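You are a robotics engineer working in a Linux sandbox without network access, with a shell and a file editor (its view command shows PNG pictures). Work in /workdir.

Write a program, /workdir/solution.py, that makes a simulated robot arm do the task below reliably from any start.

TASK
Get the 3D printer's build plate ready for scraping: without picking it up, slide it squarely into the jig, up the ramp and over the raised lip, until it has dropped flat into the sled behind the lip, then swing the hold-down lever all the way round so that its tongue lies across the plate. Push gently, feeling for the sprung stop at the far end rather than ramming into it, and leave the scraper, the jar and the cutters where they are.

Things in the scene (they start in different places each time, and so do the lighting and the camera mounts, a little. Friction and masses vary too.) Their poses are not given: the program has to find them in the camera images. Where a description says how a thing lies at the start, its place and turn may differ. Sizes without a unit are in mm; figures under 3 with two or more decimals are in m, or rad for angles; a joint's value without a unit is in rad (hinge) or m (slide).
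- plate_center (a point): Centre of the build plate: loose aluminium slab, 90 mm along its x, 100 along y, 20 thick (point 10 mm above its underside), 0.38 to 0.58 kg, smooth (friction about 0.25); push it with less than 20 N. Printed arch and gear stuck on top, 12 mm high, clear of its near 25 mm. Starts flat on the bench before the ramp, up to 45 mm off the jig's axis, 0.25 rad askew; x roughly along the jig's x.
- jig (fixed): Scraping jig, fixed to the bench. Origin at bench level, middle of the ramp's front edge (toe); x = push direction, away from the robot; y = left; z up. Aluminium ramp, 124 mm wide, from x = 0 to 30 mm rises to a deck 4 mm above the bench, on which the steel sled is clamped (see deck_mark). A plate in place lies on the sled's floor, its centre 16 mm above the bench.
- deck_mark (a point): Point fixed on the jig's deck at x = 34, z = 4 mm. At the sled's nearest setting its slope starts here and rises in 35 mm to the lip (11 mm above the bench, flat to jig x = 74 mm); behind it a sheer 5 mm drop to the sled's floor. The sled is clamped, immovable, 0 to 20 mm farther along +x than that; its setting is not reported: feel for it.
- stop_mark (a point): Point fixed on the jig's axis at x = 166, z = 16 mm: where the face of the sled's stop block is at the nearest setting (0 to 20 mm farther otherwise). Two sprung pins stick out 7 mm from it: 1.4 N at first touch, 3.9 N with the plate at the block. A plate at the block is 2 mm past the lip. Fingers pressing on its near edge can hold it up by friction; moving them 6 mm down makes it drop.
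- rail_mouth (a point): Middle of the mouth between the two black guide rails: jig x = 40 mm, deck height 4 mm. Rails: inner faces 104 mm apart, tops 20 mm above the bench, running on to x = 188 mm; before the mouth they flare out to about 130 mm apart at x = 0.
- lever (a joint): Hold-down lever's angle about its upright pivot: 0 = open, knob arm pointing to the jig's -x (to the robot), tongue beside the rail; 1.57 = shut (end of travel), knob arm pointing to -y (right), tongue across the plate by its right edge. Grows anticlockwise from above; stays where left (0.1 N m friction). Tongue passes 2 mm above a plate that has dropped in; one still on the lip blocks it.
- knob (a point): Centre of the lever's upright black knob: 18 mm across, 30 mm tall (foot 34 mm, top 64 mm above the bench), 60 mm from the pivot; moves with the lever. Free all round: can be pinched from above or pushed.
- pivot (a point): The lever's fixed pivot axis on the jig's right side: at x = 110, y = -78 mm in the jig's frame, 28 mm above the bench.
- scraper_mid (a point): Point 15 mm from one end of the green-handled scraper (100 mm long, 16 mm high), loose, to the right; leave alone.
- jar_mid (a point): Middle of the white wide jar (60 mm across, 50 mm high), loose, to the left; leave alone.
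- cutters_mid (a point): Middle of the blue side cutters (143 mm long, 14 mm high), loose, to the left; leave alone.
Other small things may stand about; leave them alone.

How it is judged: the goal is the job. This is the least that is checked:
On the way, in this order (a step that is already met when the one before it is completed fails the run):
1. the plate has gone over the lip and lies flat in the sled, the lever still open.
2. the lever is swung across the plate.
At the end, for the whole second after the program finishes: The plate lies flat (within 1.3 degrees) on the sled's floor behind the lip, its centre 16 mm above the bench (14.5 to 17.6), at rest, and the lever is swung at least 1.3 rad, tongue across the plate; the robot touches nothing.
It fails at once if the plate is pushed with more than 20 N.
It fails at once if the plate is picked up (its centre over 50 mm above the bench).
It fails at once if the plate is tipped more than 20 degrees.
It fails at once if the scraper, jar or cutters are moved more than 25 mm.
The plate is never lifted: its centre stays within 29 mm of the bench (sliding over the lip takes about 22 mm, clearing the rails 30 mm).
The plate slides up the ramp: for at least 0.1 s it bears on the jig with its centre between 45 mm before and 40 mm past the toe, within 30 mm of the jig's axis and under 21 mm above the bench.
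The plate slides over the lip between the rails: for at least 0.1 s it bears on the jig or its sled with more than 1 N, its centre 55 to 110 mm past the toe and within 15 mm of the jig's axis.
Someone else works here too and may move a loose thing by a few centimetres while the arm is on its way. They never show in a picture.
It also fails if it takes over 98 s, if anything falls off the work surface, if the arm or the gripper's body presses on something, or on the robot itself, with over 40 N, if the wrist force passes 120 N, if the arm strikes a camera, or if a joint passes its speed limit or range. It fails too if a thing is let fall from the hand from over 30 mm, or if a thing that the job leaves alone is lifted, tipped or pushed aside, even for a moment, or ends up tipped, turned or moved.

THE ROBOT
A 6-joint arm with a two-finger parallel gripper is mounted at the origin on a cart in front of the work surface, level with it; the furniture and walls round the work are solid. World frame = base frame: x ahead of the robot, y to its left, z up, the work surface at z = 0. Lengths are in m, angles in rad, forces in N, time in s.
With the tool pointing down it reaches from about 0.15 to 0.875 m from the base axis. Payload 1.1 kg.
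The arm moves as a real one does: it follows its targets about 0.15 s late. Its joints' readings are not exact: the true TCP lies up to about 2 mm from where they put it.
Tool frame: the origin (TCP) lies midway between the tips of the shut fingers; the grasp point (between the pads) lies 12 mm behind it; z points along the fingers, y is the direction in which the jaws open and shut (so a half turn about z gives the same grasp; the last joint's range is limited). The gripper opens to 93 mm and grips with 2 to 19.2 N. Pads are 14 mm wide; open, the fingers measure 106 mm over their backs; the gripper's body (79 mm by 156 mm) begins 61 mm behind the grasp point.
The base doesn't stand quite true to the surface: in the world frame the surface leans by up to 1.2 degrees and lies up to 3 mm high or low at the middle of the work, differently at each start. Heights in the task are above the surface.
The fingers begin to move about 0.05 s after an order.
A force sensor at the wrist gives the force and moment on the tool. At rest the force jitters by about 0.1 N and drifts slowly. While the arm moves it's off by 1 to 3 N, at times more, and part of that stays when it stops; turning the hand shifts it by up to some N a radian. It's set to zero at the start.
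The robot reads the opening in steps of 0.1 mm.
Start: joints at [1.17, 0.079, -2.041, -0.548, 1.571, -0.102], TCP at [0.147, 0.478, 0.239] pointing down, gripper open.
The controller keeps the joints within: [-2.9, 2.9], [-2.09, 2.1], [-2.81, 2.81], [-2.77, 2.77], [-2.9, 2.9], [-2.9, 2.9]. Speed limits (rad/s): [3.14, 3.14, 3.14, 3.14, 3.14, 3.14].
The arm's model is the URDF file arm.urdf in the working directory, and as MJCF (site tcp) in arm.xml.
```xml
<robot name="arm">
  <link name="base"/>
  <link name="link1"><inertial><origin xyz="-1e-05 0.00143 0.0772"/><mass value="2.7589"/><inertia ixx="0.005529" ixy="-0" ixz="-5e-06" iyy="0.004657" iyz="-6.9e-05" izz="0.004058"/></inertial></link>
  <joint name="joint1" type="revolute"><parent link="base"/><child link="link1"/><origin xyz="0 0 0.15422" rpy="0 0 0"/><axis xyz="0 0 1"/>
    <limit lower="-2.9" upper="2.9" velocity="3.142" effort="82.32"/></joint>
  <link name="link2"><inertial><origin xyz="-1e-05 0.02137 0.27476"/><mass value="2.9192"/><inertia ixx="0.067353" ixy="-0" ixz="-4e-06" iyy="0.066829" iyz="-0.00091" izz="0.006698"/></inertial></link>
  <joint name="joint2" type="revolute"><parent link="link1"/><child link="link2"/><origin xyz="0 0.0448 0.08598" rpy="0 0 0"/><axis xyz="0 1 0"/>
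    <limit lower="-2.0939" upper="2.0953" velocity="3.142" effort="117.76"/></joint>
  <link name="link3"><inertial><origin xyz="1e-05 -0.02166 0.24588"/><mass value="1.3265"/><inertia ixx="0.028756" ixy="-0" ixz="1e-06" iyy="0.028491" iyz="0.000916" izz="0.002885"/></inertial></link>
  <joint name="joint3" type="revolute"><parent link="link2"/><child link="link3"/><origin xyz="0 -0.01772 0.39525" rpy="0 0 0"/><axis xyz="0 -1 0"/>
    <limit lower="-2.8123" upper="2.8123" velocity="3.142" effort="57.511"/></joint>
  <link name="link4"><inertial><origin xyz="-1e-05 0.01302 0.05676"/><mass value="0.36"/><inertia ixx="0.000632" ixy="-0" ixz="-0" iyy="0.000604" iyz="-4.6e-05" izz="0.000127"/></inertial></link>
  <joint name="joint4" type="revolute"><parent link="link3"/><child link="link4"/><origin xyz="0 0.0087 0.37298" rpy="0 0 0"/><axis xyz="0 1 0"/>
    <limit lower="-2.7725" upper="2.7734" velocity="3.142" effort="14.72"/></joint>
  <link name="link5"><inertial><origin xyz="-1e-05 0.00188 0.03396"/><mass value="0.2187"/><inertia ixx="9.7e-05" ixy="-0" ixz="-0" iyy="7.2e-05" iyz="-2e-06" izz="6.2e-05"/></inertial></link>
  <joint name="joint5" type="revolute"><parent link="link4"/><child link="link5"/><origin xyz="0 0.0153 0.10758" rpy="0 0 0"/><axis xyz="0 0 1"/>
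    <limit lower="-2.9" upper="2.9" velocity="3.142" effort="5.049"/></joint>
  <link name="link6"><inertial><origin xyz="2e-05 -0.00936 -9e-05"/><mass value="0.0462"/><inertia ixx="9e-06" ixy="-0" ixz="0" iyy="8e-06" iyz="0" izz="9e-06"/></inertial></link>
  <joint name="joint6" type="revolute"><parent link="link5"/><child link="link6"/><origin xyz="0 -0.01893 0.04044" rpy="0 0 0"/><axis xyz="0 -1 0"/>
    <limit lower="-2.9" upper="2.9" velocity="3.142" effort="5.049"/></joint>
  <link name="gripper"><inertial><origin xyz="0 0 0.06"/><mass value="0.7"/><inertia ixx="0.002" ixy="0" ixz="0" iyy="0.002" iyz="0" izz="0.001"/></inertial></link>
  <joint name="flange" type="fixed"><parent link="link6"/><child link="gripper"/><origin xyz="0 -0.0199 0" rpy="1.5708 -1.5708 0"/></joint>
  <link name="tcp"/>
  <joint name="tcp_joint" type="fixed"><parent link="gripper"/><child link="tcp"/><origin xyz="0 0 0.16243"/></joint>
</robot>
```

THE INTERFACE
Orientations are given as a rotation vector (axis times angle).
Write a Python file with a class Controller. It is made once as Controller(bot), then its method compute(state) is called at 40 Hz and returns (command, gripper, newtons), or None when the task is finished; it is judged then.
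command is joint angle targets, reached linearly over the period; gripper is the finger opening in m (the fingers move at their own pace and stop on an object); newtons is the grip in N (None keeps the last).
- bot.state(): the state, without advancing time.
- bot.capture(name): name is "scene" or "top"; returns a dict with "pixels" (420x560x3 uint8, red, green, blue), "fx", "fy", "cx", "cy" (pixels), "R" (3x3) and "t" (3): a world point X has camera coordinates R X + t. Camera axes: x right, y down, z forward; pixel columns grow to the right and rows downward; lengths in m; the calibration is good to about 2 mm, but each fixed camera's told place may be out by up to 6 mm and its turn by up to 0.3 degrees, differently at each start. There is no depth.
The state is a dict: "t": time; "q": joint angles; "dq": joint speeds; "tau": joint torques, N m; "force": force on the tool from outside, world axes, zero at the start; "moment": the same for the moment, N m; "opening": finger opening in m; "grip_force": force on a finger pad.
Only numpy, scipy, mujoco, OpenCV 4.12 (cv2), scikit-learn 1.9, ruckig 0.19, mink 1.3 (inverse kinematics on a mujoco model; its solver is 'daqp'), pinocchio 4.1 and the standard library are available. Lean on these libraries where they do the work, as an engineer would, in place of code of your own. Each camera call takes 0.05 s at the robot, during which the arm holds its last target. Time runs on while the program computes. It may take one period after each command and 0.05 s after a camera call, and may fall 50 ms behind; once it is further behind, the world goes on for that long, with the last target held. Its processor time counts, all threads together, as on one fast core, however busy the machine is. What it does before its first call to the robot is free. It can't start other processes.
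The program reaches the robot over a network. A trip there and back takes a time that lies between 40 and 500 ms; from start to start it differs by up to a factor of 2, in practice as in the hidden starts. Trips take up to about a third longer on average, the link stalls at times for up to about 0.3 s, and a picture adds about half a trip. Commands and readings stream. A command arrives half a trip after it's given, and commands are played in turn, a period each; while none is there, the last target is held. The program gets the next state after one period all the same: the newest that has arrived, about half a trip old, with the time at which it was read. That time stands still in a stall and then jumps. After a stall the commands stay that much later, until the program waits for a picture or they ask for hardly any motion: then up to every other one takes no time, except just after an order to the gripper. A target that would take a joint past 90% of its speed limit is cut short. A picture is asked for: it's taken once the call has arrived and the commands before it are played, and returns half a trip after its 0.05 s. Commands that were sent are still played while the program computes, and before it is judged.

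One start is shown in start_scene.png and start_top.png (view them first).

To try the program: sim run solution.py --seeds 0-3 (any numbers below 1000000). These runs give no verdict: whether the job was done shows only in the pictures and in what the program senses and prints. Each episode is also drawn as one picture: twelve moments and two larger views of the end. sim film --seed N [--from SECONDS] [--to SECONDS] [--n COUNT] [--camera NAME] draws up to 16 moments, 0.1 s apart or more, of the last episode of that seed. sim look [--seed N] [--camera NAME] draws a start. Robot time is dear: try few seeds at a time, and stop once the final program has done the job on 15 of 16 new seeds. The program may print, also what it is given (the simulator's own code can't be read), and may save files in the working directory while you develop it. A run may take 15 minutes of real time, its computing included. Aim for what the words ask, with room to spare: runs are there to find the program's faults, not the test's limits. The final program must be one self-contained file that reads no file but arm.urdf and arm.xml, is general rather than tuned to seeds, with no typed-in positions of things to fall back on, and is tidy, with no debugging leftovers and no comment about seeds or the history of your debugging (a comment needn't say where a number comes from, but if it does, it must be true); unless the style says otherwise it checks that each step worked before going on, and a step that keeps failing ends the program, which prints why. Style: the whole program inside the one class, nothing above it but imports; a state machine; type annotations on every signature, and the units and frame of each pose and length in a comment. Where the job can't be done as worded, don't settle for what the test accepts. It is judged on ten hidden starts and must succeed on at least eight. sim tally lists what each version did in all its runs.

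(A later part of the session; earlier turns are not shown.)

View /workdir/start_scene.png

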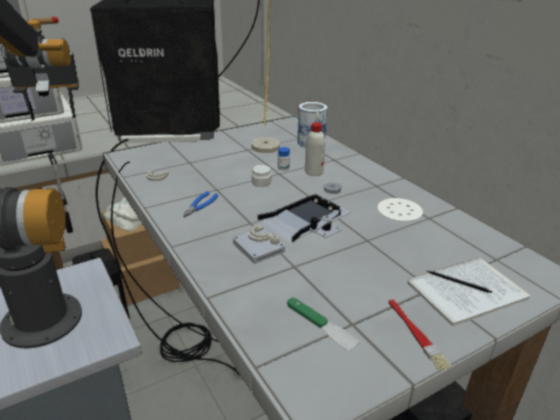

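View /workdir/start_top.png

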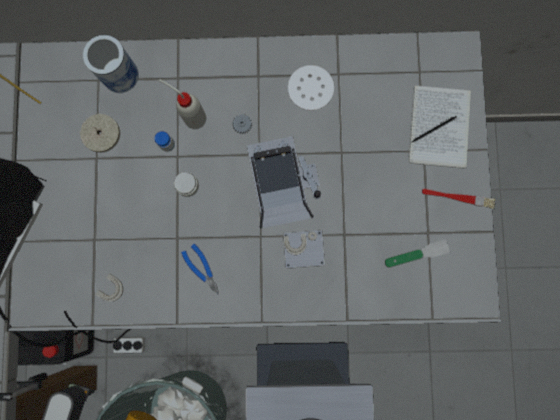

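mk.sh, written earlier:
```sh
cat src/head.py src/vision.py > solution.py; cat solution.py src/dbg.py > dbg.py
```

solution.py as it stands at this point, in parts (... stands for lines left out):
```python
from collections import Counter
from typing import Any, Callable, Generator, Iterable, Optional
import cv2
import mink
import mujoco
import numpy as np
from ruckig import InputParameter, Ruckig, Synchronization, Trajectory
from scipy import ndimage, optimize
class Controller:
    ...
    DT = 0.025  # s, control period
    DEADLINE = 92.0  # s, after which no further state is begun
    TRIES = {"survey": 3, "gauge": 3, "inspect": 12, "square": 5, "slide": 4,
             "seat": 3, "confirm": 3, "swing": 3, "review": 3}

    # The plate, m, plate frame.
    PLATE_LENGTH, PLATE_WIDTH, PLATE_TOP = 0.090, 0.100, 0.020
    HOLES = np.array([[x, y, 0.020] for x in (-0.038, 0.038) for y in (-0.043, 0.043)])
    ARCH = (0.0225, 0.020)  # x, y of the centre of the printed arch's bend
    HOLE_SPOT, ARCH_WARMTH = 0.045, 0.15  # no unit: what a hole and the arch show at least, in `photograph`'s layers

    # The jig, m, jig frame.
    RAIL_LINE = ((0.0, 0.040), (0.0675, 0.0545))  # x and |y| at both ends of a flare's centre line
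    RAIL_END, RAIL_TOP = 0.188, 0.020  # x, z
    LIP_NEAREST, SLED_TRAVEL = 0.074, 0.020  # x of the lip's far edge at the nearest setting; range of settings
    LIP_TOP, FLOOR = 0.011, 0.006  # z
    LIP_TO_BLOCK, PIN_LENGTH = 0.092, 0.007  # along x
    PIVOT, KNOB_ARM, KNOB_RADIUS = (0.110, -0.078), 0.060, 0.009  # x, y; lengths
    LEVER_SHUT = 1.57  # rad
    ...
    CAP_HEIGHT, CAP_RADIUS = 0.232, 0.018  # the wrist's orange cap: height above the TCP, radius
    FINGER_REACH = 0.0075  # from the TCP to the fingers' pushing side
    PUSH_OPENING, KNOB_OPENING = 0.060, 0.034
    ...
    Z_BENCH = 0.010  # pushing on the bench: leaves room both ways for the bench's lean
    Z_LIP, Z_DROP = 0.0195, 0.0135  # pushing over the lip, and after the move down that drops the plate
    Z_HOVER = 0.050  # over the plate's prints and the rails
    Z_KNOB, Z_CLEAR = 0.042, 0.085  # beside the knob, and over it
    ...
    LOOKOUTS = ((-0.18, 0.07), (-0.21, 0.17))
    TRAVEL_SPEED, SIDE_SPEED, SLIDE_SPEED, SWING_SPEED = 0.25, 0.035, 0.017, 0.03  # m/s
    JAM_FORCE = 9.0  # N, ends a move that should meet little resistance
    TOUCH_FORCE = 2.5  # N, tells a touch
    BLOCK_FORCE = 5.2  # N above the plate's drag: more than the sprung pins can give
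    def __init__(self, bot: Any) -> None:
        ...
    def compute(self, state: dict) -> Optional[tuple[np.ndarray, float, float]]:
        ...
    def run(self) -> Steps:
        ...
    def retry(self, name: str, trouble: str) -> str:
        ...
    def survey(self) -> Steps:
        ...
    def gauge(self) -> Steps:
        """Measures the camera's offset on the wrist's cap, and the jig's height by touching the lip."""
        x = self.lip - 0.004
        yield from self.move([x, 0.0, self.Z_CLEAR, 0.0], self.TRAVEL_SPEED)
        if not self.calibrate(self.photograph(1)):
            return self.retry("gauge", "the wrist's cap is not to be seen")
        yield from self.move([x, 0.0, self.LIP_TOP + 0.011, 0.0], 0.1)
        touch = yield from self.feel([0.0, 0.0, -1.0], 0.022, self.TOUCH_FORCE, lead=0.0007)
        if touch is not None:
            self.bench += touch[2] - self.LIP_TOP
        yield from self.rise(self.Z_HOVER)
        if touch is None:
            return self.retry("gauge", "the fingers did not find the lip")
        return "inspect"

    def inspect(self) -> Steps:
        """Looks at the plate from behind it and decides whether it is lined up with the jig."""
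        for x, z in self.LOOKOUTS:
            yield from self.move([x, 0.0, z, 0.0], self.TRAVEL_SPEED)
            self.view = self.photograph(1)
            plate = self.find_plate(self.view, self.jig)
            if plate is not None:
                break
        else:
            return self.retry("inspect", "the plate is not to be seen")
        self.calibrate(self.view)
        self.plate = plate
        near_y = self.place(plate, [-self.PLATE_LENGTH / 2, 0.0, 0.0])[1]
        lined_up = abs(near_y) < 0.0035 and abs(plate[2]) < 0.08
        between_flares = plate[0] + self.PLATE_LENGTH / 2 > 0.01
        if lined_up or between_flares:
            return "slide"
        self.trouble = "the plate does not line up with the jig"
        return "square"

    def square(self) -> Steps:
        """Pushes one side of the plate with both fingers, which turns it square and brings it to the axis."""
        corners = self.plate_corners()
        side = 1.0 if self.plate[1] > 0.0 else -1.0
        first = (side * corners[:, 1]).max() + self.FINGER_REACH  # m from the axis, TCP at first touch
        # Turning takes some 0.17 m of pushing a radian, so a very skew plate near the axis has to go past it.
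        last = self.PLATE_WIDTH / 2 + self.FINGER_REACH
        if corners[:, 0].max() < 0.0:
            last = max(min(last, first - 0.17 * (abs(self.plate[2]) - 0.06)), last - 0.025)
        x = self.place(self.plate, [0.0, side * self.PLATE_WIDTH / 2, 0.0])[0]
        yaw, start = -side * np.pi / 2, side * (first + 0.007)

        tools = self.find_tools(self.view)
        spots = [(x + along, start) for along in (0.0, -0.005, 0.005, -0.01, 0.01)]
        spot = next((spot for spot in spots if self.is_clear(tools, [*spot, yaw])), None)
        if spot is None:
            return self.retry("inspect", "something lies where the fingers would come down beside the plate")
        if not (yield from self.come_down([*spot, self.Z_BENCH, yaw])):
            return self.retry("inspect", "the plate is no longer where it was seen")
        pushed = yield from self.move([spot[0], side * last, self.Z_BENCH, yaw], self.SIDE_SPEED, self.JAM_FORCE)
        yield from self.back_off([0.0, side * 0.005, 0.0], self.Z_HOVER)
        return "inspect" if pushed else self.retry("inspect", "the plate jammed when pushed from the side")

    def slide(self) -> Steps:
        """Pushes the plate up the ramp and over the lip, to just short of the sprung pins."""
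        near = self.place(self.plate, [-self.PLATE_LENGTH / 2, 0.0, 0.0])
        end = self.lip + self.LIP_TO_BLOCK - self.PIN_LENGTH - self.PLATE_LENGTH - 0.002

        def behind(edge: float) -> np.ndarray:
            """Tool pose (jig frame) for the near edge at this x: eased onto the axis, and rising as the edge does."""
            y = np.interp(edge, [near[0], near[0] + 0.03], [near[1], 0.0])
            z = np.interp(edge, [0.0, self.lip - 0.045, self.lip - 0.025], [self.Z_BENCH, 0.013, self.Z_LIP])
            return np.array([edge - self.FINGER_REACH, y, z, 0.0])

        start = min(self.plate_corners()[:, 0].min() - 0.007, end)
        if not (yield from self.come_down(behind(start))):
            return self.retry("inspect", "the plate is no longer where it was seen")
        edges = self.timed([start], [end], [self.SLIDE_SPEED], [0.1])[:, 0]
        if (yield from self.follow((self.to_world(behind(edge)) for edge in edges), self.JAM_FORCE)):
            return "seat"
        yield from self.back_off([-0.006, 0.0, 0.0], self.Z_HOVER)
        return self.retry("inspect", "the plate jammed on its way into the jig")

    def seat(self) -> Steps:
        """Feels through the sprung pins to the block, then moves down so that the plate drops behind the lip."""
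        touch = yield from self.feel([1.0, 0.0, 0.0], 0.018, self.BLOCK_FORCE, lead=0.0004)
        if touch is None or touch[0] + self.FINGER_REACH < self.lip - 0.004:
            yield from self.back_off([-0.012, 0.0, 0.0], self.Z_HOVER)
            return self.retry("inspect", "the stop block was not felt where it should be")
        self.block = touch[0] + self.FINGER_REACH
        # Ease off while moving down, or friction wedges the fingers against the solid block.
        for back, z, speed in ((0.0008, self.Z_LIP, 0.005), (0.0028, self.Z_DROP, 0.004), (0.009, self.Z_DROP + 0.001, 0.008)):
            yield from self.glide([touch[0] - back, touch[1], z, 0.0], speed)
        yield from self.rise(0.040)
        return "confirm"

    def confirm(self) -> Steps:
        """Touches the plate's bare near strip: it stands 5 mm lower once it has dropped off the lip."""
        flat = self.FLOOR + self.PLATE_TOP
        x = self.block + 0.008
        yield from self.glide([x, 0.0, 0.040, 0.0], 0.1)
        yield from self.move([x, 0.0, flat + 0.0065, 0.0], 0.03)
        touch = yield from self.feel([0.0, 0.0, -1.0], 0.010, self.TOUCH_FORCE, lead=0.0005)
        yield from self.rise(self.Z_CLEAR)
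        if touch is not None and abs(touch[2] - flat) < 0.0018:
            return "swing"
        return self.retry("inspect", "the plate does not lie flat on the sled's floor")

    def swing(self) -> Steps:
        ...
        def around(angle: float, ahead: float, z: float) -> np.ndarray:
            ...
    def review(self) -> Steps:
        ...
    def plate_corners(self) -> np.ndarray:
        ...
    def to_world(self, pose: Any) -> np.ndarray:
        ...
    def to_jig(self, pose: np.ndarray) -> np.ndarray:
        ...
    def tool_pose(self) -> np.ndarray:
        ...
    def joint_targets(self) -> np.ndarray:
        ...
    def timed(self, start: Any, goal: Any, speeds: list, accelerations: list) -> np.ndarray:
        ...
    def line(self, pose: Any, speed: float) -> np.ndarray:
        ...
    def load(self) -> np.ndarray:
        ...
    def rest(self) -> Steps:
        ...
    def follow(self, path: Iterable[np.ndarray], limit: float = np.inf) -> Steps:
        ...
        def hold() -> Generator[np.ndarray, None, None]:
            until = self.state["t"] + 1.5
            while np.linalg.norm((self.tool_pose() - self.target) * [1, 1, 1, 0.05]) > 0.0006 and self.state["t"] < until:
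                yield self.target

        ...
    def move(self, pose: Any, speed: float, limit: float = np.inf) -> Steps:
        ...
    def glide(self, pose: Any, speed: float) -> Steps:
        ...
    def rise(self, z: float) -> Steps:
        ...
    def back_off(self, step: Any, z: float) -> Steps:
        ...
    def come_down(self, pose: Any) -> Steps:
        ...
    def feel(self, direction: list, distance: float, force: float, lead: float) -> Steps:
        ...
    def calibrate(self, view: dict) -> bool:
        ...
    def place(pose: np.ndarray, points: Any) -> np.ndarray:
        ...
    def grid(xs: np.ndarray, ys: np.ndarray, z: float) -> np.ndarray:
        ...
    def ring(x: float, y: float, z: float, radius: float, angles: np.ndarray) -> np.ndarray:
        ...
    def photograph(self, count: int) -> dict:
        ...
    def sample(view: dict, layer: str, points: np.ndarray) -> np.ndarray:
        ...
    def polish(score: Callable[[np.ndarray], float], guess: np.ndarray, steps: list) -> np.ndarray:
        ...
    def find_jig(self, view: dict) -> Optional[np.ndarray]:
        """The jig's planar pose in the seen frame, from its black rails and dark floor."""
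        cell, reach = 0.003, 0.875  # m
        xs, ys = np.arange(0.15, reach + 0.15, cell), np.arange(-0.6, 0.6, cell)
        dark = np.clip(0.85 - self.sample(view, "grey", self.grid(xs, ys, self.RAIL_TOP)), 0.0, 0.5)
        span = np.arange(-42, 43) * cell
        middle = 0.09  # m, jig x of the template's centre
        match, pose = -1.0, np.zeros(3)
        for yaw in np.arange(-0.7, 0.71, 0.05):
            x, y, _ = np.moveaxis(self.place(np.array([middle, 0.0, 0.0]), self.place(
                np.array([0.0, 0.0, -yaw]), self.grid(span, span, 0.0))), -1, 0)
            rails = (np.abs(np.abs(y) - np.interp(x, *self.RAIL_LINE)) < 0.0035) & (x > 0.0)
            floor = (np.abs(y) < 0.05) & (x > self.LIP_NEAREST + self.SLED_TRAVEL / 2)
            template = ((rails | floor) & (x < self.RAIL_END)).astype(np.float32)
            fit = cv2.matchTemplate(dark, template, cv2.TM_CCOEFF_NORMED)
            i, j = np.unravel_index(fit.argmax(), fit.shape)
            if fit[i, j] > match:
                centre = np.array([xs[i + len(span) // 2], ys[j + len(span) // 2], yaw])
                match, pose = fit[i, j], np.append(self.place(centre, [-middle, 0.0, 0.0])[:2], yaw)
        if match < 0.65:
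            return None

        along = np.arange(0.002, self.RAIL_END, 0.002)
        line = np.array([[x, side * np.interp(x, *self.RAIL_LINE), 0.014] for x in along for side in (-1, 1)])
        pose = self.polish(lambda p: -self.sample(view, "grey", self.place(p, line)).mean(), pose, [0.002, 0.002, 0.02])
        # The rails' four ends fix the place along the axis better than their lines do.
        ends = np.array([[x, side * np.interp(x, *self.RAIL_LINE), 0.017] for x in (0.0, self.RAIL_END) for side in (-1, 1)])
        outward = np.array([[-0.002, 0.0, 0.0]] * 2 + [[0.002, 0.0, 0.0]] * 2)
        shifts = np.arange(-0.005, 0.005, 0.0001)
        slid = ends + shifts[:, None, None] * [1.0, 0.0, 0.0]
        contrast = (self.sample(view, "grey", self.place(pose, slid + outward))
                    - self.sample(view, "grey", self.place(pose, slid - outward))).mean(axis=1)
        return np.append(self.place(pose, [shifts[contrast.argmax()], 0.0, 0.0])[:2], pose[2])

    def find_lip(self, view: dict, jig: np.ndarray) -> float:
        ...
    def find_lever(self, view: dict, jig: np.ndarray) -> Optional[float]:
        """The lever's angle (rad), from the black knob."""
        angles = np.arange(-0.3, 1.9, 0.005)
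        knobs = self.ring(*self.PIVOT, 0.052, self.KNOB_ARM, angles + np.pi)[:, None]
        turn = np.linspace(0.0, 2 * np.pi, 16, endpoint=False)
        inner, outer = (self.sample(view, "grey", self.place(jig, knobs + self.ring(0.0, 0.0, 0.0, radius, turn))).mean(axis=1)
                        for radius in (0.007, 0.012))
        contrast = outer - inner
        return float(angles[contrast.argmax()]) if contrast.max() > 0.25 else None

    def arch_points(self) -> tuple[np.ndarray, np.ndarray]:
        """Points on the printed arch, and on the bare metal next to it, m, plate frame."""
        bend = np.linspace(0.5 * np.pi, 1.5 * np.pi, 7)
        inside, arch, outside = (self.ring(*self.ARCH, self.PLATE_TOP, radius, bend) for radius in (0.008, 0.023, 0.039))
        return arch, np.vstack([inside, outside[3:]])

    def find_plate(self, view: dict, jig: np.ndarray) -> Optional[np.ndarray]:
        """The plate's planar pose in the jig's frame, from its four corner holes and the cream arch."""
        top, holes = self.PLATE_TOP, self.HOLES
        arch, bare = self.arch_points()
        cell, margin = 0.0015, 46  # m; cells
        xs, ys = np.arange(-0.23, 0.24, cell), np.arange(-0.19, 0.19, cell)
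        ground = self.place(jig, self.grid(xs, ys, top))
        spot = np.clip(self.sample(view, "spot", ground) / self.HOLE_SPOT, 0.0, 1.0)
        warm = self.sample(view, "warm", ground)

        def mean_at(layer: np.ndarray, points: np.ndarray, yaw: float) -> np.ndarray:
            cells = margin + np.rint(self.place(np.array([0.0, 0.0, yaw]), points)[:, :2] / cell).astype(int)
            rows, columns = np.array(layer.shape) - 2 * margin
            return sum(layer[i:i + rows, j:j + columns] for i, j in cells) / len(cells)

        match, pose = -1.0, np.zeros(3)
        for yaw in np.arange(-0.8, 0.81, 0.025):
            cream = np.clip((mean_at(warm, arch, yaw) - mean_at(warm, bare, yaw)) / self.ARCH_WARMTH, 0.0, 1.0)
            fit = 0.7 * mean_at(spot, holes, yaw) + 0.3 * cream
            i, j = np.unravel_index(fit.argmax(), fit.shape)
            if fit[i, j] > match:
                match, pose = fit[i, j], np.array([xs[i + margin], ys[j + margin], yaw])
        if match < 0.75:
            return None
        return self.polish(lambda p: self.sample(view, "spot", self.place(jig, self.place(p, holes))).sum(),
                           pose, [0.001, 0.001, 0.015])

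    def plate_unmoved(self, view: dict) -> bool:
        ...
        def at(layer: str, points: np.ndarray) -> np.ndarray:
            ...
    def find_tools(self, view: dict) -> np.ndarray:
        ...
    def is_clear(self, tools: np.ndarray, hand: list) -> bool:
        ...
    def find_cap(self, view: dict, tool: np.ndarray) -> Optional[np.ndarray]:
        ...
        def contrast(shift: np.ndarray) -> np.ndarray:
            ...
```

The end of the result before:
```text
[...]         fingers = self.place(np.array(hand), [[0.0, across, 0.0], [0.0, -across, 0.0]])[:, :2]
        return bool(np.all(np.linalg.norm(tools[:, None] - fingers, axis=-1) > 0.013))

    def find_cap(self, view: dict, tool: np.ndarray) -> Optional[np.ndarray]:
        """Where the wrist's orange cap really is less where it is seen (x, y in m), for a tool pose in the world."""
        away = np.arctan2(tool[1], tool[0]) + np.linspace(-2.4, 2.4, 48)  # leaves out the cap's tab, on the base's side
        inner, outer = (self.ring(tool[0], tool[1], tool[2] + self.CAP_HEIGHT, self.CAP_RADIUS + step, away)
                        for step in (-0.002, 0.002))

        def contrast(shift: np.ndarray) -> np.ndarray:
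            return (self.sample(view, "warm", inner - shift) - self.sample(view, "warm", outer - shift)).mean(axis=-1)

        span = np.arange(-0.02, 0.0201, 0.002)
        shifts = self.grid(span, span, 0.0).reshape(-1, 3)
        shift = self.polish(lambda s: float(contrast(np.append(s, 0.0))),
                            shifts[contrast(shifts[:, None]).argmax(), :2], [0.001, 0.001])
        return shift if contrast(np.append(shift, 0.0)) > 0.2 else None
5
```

```bash
cd /workdir; python - <<'E'
s=open('solution.py').read()
def rep(a,b=''):
    global s
    assert s.count(a)==1,a
    s=s.replace(a,b)
rep("# no unit: what a hole and the arch show at least, in `photograph`'s layers","# no unit: layer values that count in full as a hole and as the arch")
rep('''        for back, z, speed in ((0.0008, self.Z_LIP, 0.005), (0.0028, self.Z_DROP, 0.004), (0.009, self.Z_DROP + 0.001, 0.008)):
''','''        for back, z, speed in ((0.0008, self.Z_LIP, 0.005),  # m back from the block, m jig z, m/s
                               (0.0028, self.Z_DROP, 0.004),
                               (0.0090, self.Z_DROP + 0.001, 0.008)):
''')
rep('''        # Turning takes some 0.17 m of pushing a radian, so a very skew plate near the axis has to go past it.
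        last = self.PLATE_WIDTH / 2 + self.FINGER_REACH
''','''        last = self.PLATE_WIDTH / 2 + self.FINGER_REACH  # m from the axis, TCP with the plate centred
        # Turning takes some 0.17 m of pushing a radian, so a very skew plate near the axis has to go past it.
''')
rep('''        yaw, start = -side * np.pi / 2, side * (first + 0.007)
''','''        yaw, start = -side * np.pi / 2, side * (first + 0.007)  # rad and m, jig frame, where the fingers come down
''')
rep('''        near = self.place(self.plate, [-self.PLATE_LENGTH / 2, 0.0, 0.0])
        end = self.lip + self.LIP_TO_BLOCK - self.PIN_LENGTH - self.PLATE_LENGTH - 0.002
''','''        near = self.place(self.plate, [-self.PLATE_LENGTH / 2, 0.0, 0.0])  # m, jig frame, middle of the near edge
        end = self.lip + self.LIP_TO_BLOCK - self.PIN_LENGTH - self.PLATE_LENGTH - 0.002  # m, its last jig x
''')
rep("        near_y = self.place(plate, [-self.PLATE_LENGTH / 2, 0.0, 0.0])[1]\n","        near_y = self.place(plate, [-self.PLATE_LENGTH / 2, 0.0, 0.0])[1]  # m, jig y of the near edge's middle\n")
rep("        x = self.lip - 0.004\n","        x = self.lip - 0.004  # m, jig frame, over the lip's flat top\n")
rep('''        flat = self.FLOOR + self.PLATE_TOP
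        x = self.block + 0.008
''','''        flat = self.FLOOR + self.PLATE_TOP  # m, jig z of the plate's top when it is in place
        x = self.block + 0.008  # m, jig frame
''')
rep('''            while np.linalg.norm((self.tool_pose() - self.target) * [1, 1, 1, 0.05]) > 0.0006 and self.state["t"] < until:
                yield self.target
''','''            while self.state["t"] < until:
                if np.linalg.norm((self.tool_pose() - self.target) * [1.0, 1.0, 1.0, 0.05]) <= 0.0006:
                    return
                yield self.target
''')
rep('''        ends = np.array([[x, side * np.interp(x, *self.RAIL_LINE), 0.017] for x in (0.0, self.RAIL_END) for side in (-1, 1)])
''','''        ends = np.array([[x, side * np.interp(x, *self.RAIL_LINE), 0.017]
                         for x in (0.0, self.RAIL_END) for side in (-1, 1)])
''')
rep('''        inner, outer = (self.sample(view, "grey", self.place(jig, knobs + self.ring(0.0, 0.0, 0.0, radius, turn))).mean(axis=1)
                        for radius in (0.007, 0.012))
''','''        rings = (knobs + self.ring(0.0, 0.0, 0.0, radius, turn) for radius in (0.007, 0.012))  # m, jig frame
        inner, outer = (self.sample(view, "grey", self.place(jig, ring)).mean(axis=1) for ring in rings)
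''')
rep('''        inside, arch, outside = (self.ring(*self.ARCH, self.PLATE_TOP, radius, bend) for radius in (0.008, 0.023, 0.039))
''','''        inside, arch, outside = (self.ring(*self.ARCH, self.PLATE_TOP, radius, bend)
                                 for radius in (0.008, 0.023, 0.039))
''')
rep("        xs, ys = np.arange(0.15, reach + 0.15, cell), np.arange(-0.6, 0.6, cell)\n","        xs, ys = np.arange(0.15, reach + 0.15, cell), np.arange(-0.6, 0.6, cell)  # m, seen frame, area searched\n")
rep("np.arange(-0.19, 0.19, cell)\n","np.arange(-0.19, 0.19, cell)  # m, jig frame, area searched\n")
open('solution.py','w').write(s)
E
awk 'length>120' solution.py; sim run solution.py --seeds 100-107
```

```text
seed 100: ran (75.27 s, 0.07 s of it while the program computed)
  peaks (forces smoothed over 0.04 s; joint_speed as a share of its limit): {'wrist_N': 7.98, 'joint_speed': 0.58}
  printed:
    Done: the plate lies in the sled and the lever is at 1.60 rad.
seed 101: ran (69.2 s, 0.06 s of it while the program computed)
  peaks (forces smoothed over 0.04 s; joint_speed as a share of its limit): {'wrist_N': 8.57, 'joint_speed': 0.59}
  printed:
    Done: the plate lies in the sled and the lever is at 1.56 rad.
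seed 102: ran (66.18 s, 0.06 s of it while the program computed)
  peaks (forces smoothed over 0.04 s; joint_speed as a share of its limit): {'wrist_N': 7.94, 'joint_speed': 0.57}
  printed:
    Done: the plate lies in the sled and the lever is at 1.57 rad.
seed 103: ran (67.57 s, 0.07 s of it while the program computed)
  peaks (forces smoothed over 0.04 s; joint_speed as a share of its limit): {'wrist_N': 7.96, 'joint_speed': 0.52}
  printed:
    Done: the plate lies in the sled and the lever is at 1.57 rad.
seed 104: ran (71.03 s, 0.07 s of it while the program computed)
  peaks (forces smoothed over 0.04 s; joint_speed as a share of its limit): {'wrist_N': 8.76, 'joint_speed': 0.55}
  printed:
    Done: the plate lies in the sled and the lever is at 1.60 rad.
seed 105: ran (67.0 s, 0.08 s of it while the program computed)
  peaks (forces smoothed over 0.04 s; joint_speed as a share of its limit): {'wrist_N': 9.81, 'joint_speed': 0.58}
  printed:
    Done: the plate lies in the sled and the lever is at 1.59 rad.
seed 106: ran (70.32 s, 0.07 s of it while the program computed)
  peaks (forces smoothed over 0.04 s; joint_speed as a share of its limit): {'wrist_N': 8.38, 'joint_speed': 0.56}
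  printed:
    Done: the plate lies in the sled and the lever is at 1.56 rad.
seed 107: ran (67.58 s, 0.09 s of it while the program computed)
  peaks (forces smoothed over 0.04 s; joint_speed as a share of its limit): {'wrist_N': 8.63, 'joint_speed': 0.58}
  printed:
    Done: the plate lies in the sled and the lever is at 1.59 rad.
seed 100 drawn, picture: /workdir/pics/film_36_100.png
seed 101 drawn, picture: /workdir/pics/film_36_101.png
seed 102 drawn, picture: /workdir/pics/film_36_102.png
seed 103 drawn, picture: /workdir/pics/film_36_103.png
seed 104 drawn, picture: /workdir/pics/film_36_104.png
seed 105 drawn, picture: /workdir/pics/film_36_105.png
seed 106 drawn, picture: /workdir/pics/film_36_106.png
seed 107 drawn, picture: /workdir/pics/film_36_107.png
8 run
```

```bash
cd /workdir; sim run solution.py --seeds 108-115; python - <<'E'
import cv2,glob,numpy as np
F=[cv2.imread(sorted(glob.glob('pics/film_*_%d.png'%s))[-1]) for s in range(100,116)]
T=[cv2.resize(f[770:1010,140:500],None,fx=1.35,fy=1.35,interpolation=cv2.INTER_CUBIC) for f in F]
cv2.imwrite('z.png',np.vstack([np.hstack(T[i:i+4]) for i in range(0,16,4)]))
# first (small) scene frame against the last one
T=[cv2.resize(np.clip(128+2*(f[450:675,900:1200].astype(int)-f[0:225,0:300]),0,255).astype('u1')[40:,60:],None,fx=2,fy=2) for f in F]
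cv2.imwrite('z2.png',np.vstack([np.hstack(T[i:i+4]) for i in range(0,16,4)]))
E
```

View /workdir/z.png

View /workdir/z2.png

```text
seed 108: ran (63.53 s, 0.05 s of it while the program computed)
  peaks (forces smoothed over 0.04 s; joint_speed as a share of its limit): {'wrist_N': 8.02, 'joint_speed': 0.61}
  printed:
    Done: the plate lies in the sled and the lever is at 1.55 rad.
seed 109: ran (66.62 s, 0.06 s of it while the program computed)
  peaks (forces smoothed over 0.04 s; joint_speed as a share of its limit): {'wrist_N': 8.54, 'joint_speed': 0.6}
  printed:
    Done: the plate lies in the sled and the lever is at 1.58 rad.
seed 110: ran (64.26 s, 0.06 s of it while the program computed)
  peaks (forces smoothed over 0.04 s; joint_speed as a share of its limit): {'wrist_N': 8.29, 'joint_speed': 0.55}
  printed:
    Done: the plate lies in the sled and the lever is at 1.57 rad.
seed 111: ran (64.16 s, 0.06 s of it while the program computed)
  peaks (forces smoothed over 0.04 s; joint_speed as a share of its limit): {'wrist_N': 8.12, 'joint_speed': 0.53}
  printed:
    Done: the plate lies in the sled and the lever is at 1.60 rad.
seed 112: ran (73.85 s, 0.06 s of it while the program computed)
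  peaks (forces smoothed over 0.04 s; joint_speed as a share of its limit): {'wrist_N': 8.16, 'joint_speed': 0.57}
  printed:
    Done: the plate lies in the sled and the lever is at 1.57 rad.
seed 113: ran (65.04 s)
  peaks (forces smoothed over 0.04 s; joint_speed as a share of its limit): {'wrist_N': 8.81, 'joint_speed': 0.6}
  printed:
    Done: the plate lies in the sled and the lever is at 1.59 rad.
seed 114: ran (66.35 s, 0.06 s of it while the program computed)
  peaks (forces smoothed over 0.04 s; joint_speed as a share of its limit): {'wrist_N': 8.2, 'joint_speed': 0.6}
  printed:
    Done: the plate lies in the sled and the lever is at 1.58 rad.
seed 115: ran (66.45 s, 0.07 s of it while the program computed)
  peaks (forces smoothed over 0.04 s; joint_speed as a share of its limit): {'wrist_N': 8.48, 'joint_speed': 0.58}
  printed:
    Done: the plate lies in the sled and the lever is at 1.58 rad.
seed 108 drawn, picture: /workdir/pics/film_44_108.png
seed 109 drawn, picture: /workdir/pics/film_44_109.png
seed 110 drawn, picture: /workdir/pics/film_44_110.png
seed 111 drawn, picture: /workdir/pics/film_44_111.png
seed 112 drawn, picture: /workdir/pics/film_44_112.png
seed 113 drawn, picture: /workdir/pics/film_44_113.png
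seed 114 drawn, picture: /workdir/pics/film_44_114.png
seed 115 drawn, picture: /workdir/pics/film_44_115.png
8 run
```

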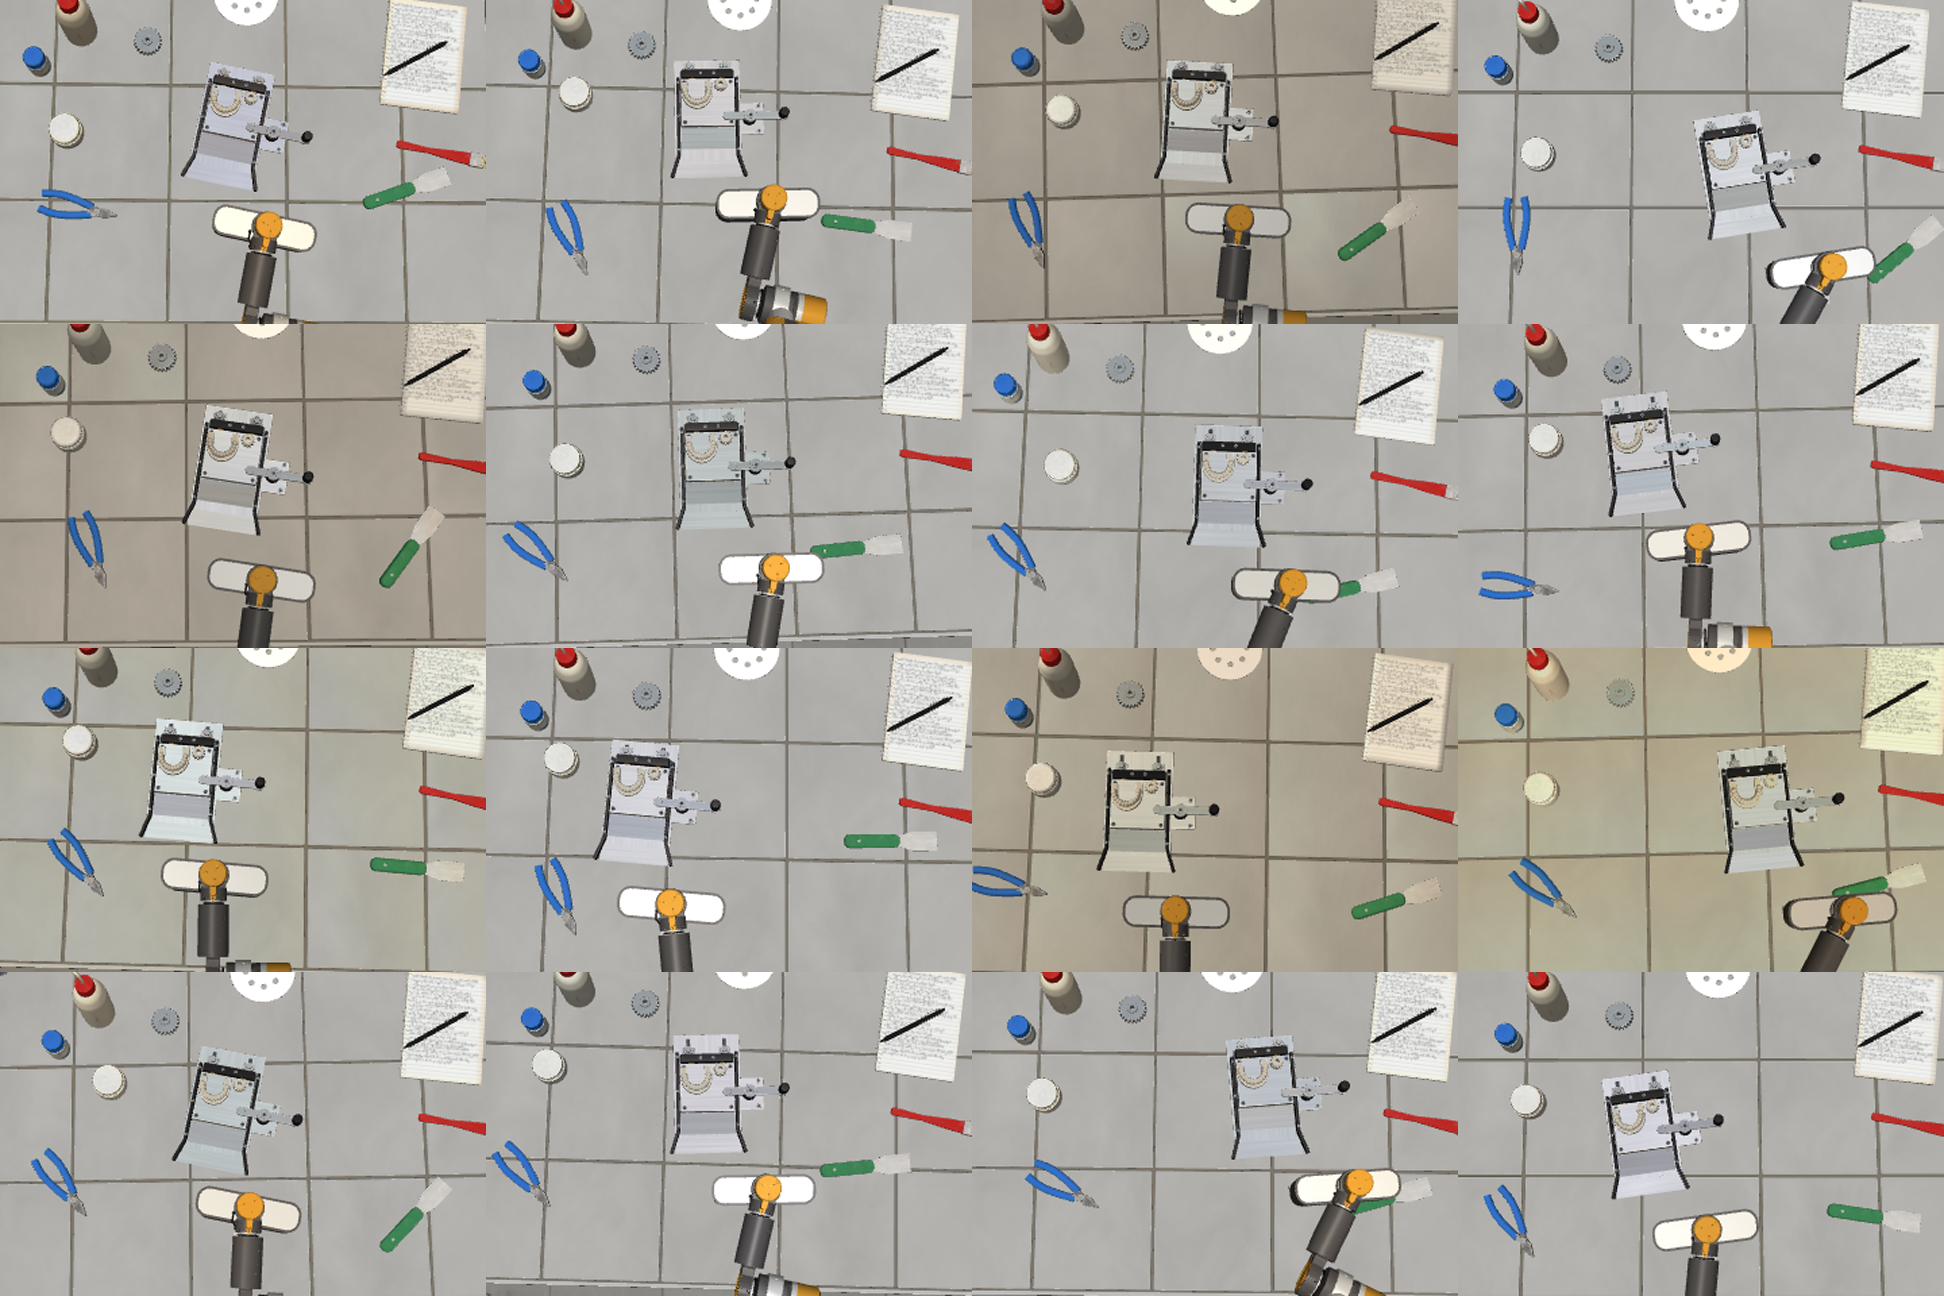

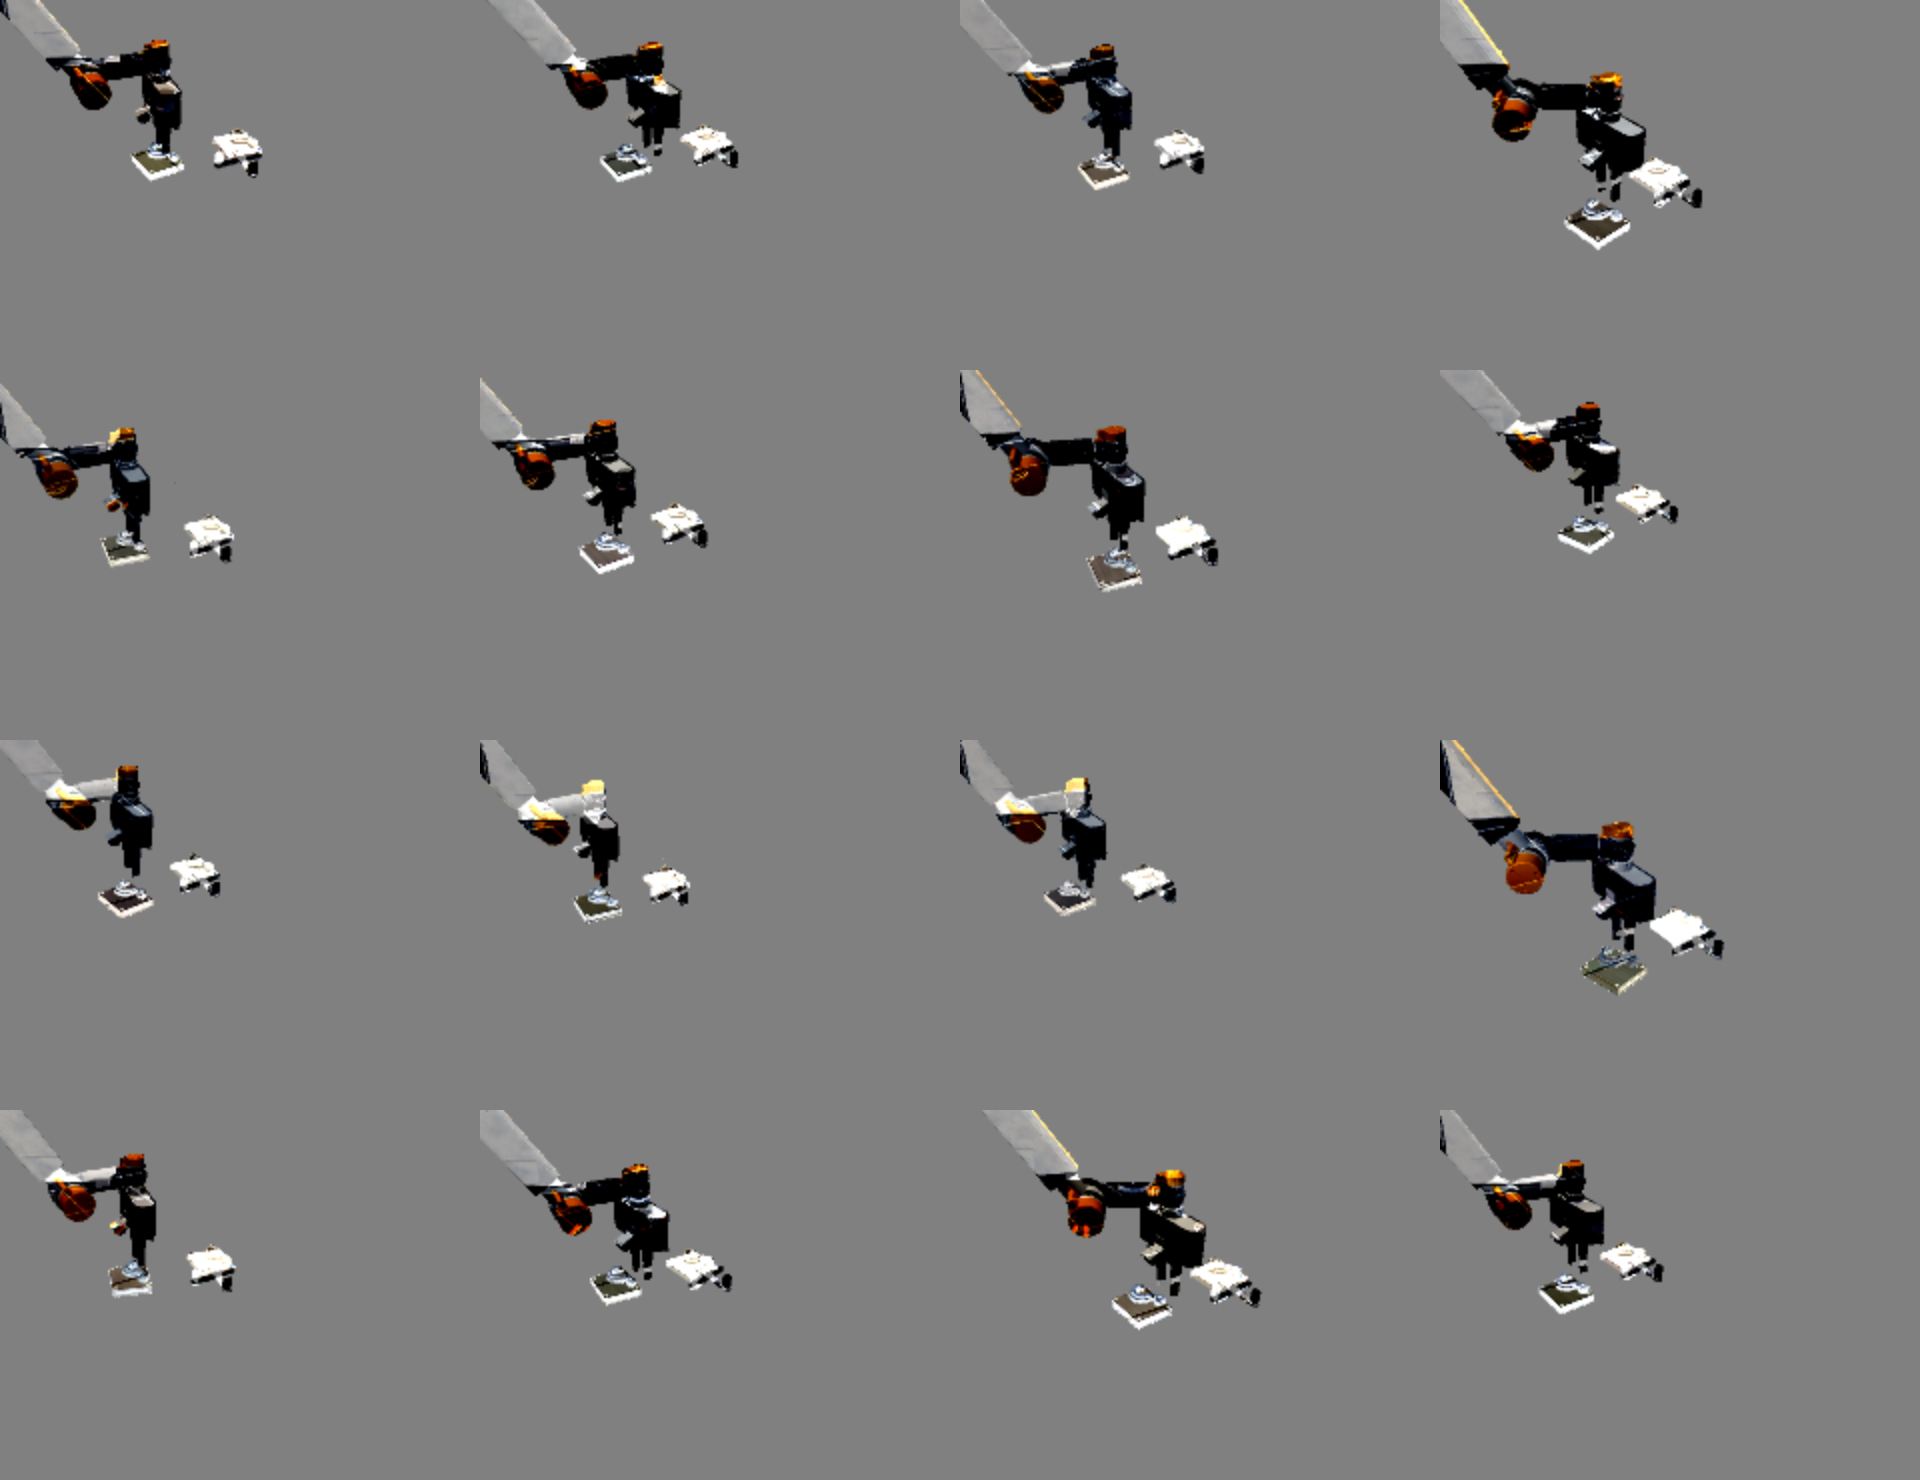

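```bash
cd /workdir; rm -rf src data __pycache__ cap.py dbg.py df.py exp1.py fa.py fb.py mk.sh p1.py pl.py sp.py t1.py t2.py v0.py v1.py vis.py z.png z2.png top.png scene.png; ls; sim tally
```

```text
arm.urdf
arm.xml
pics
solution.py
start_scene.png
start_top.png
version 1, cap.py: 10 runs, on seeds 0-9; peak wrist force 0 N, highest fall 0 mm, largest shift of a thing to be left alone 0 mm
version 2, exp1.py: 1 runs, on seeds 1; peak wrist force 25 N, highest fall 0 mm, largest shift of a thing to be left alone 0 mm
version 3, dbg.py: 2 runs, on seeds 0-1; peak wrist force 18 N, highest fall 0 mm, largest shift of a thing to be left alone 0 mm
version 4, dbg.py: 6 runs, on seeds 1-6; peak wrist force 12 N, highest fall 0 mm, largest shift of a thing to be left alone 0 mm
version 5, dbg.py: 6 runs, on seeds 2-3,7-10; peak wrist force 10 N, highest fall 0 mm, largest shift of a thing to be left alone 0 mm
version 6, fa.py: 1 runs, on seeds 9; peak wrist force 11 N, highest fall 0 mm, largest shift of a thing to be left alone 0 mm
version 7, fb.py: 1 runs, on seeds 7; peak wrist force 9 N, highest fall 0 mm, largest shift of a thing to be left alone 0 mm
version 8, fa.py: 1 runs, on seeds 6; peak wrist force 8 N, highest fall 0 mm, largest shift of a thing to be left alone 0 mm
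version 9, solution.py as it stands: 16 runs, on seeds 100-115; peak wrist force 10 N, highest fall 0 mm, largest shift of a thing to be left alone 0 mm
```

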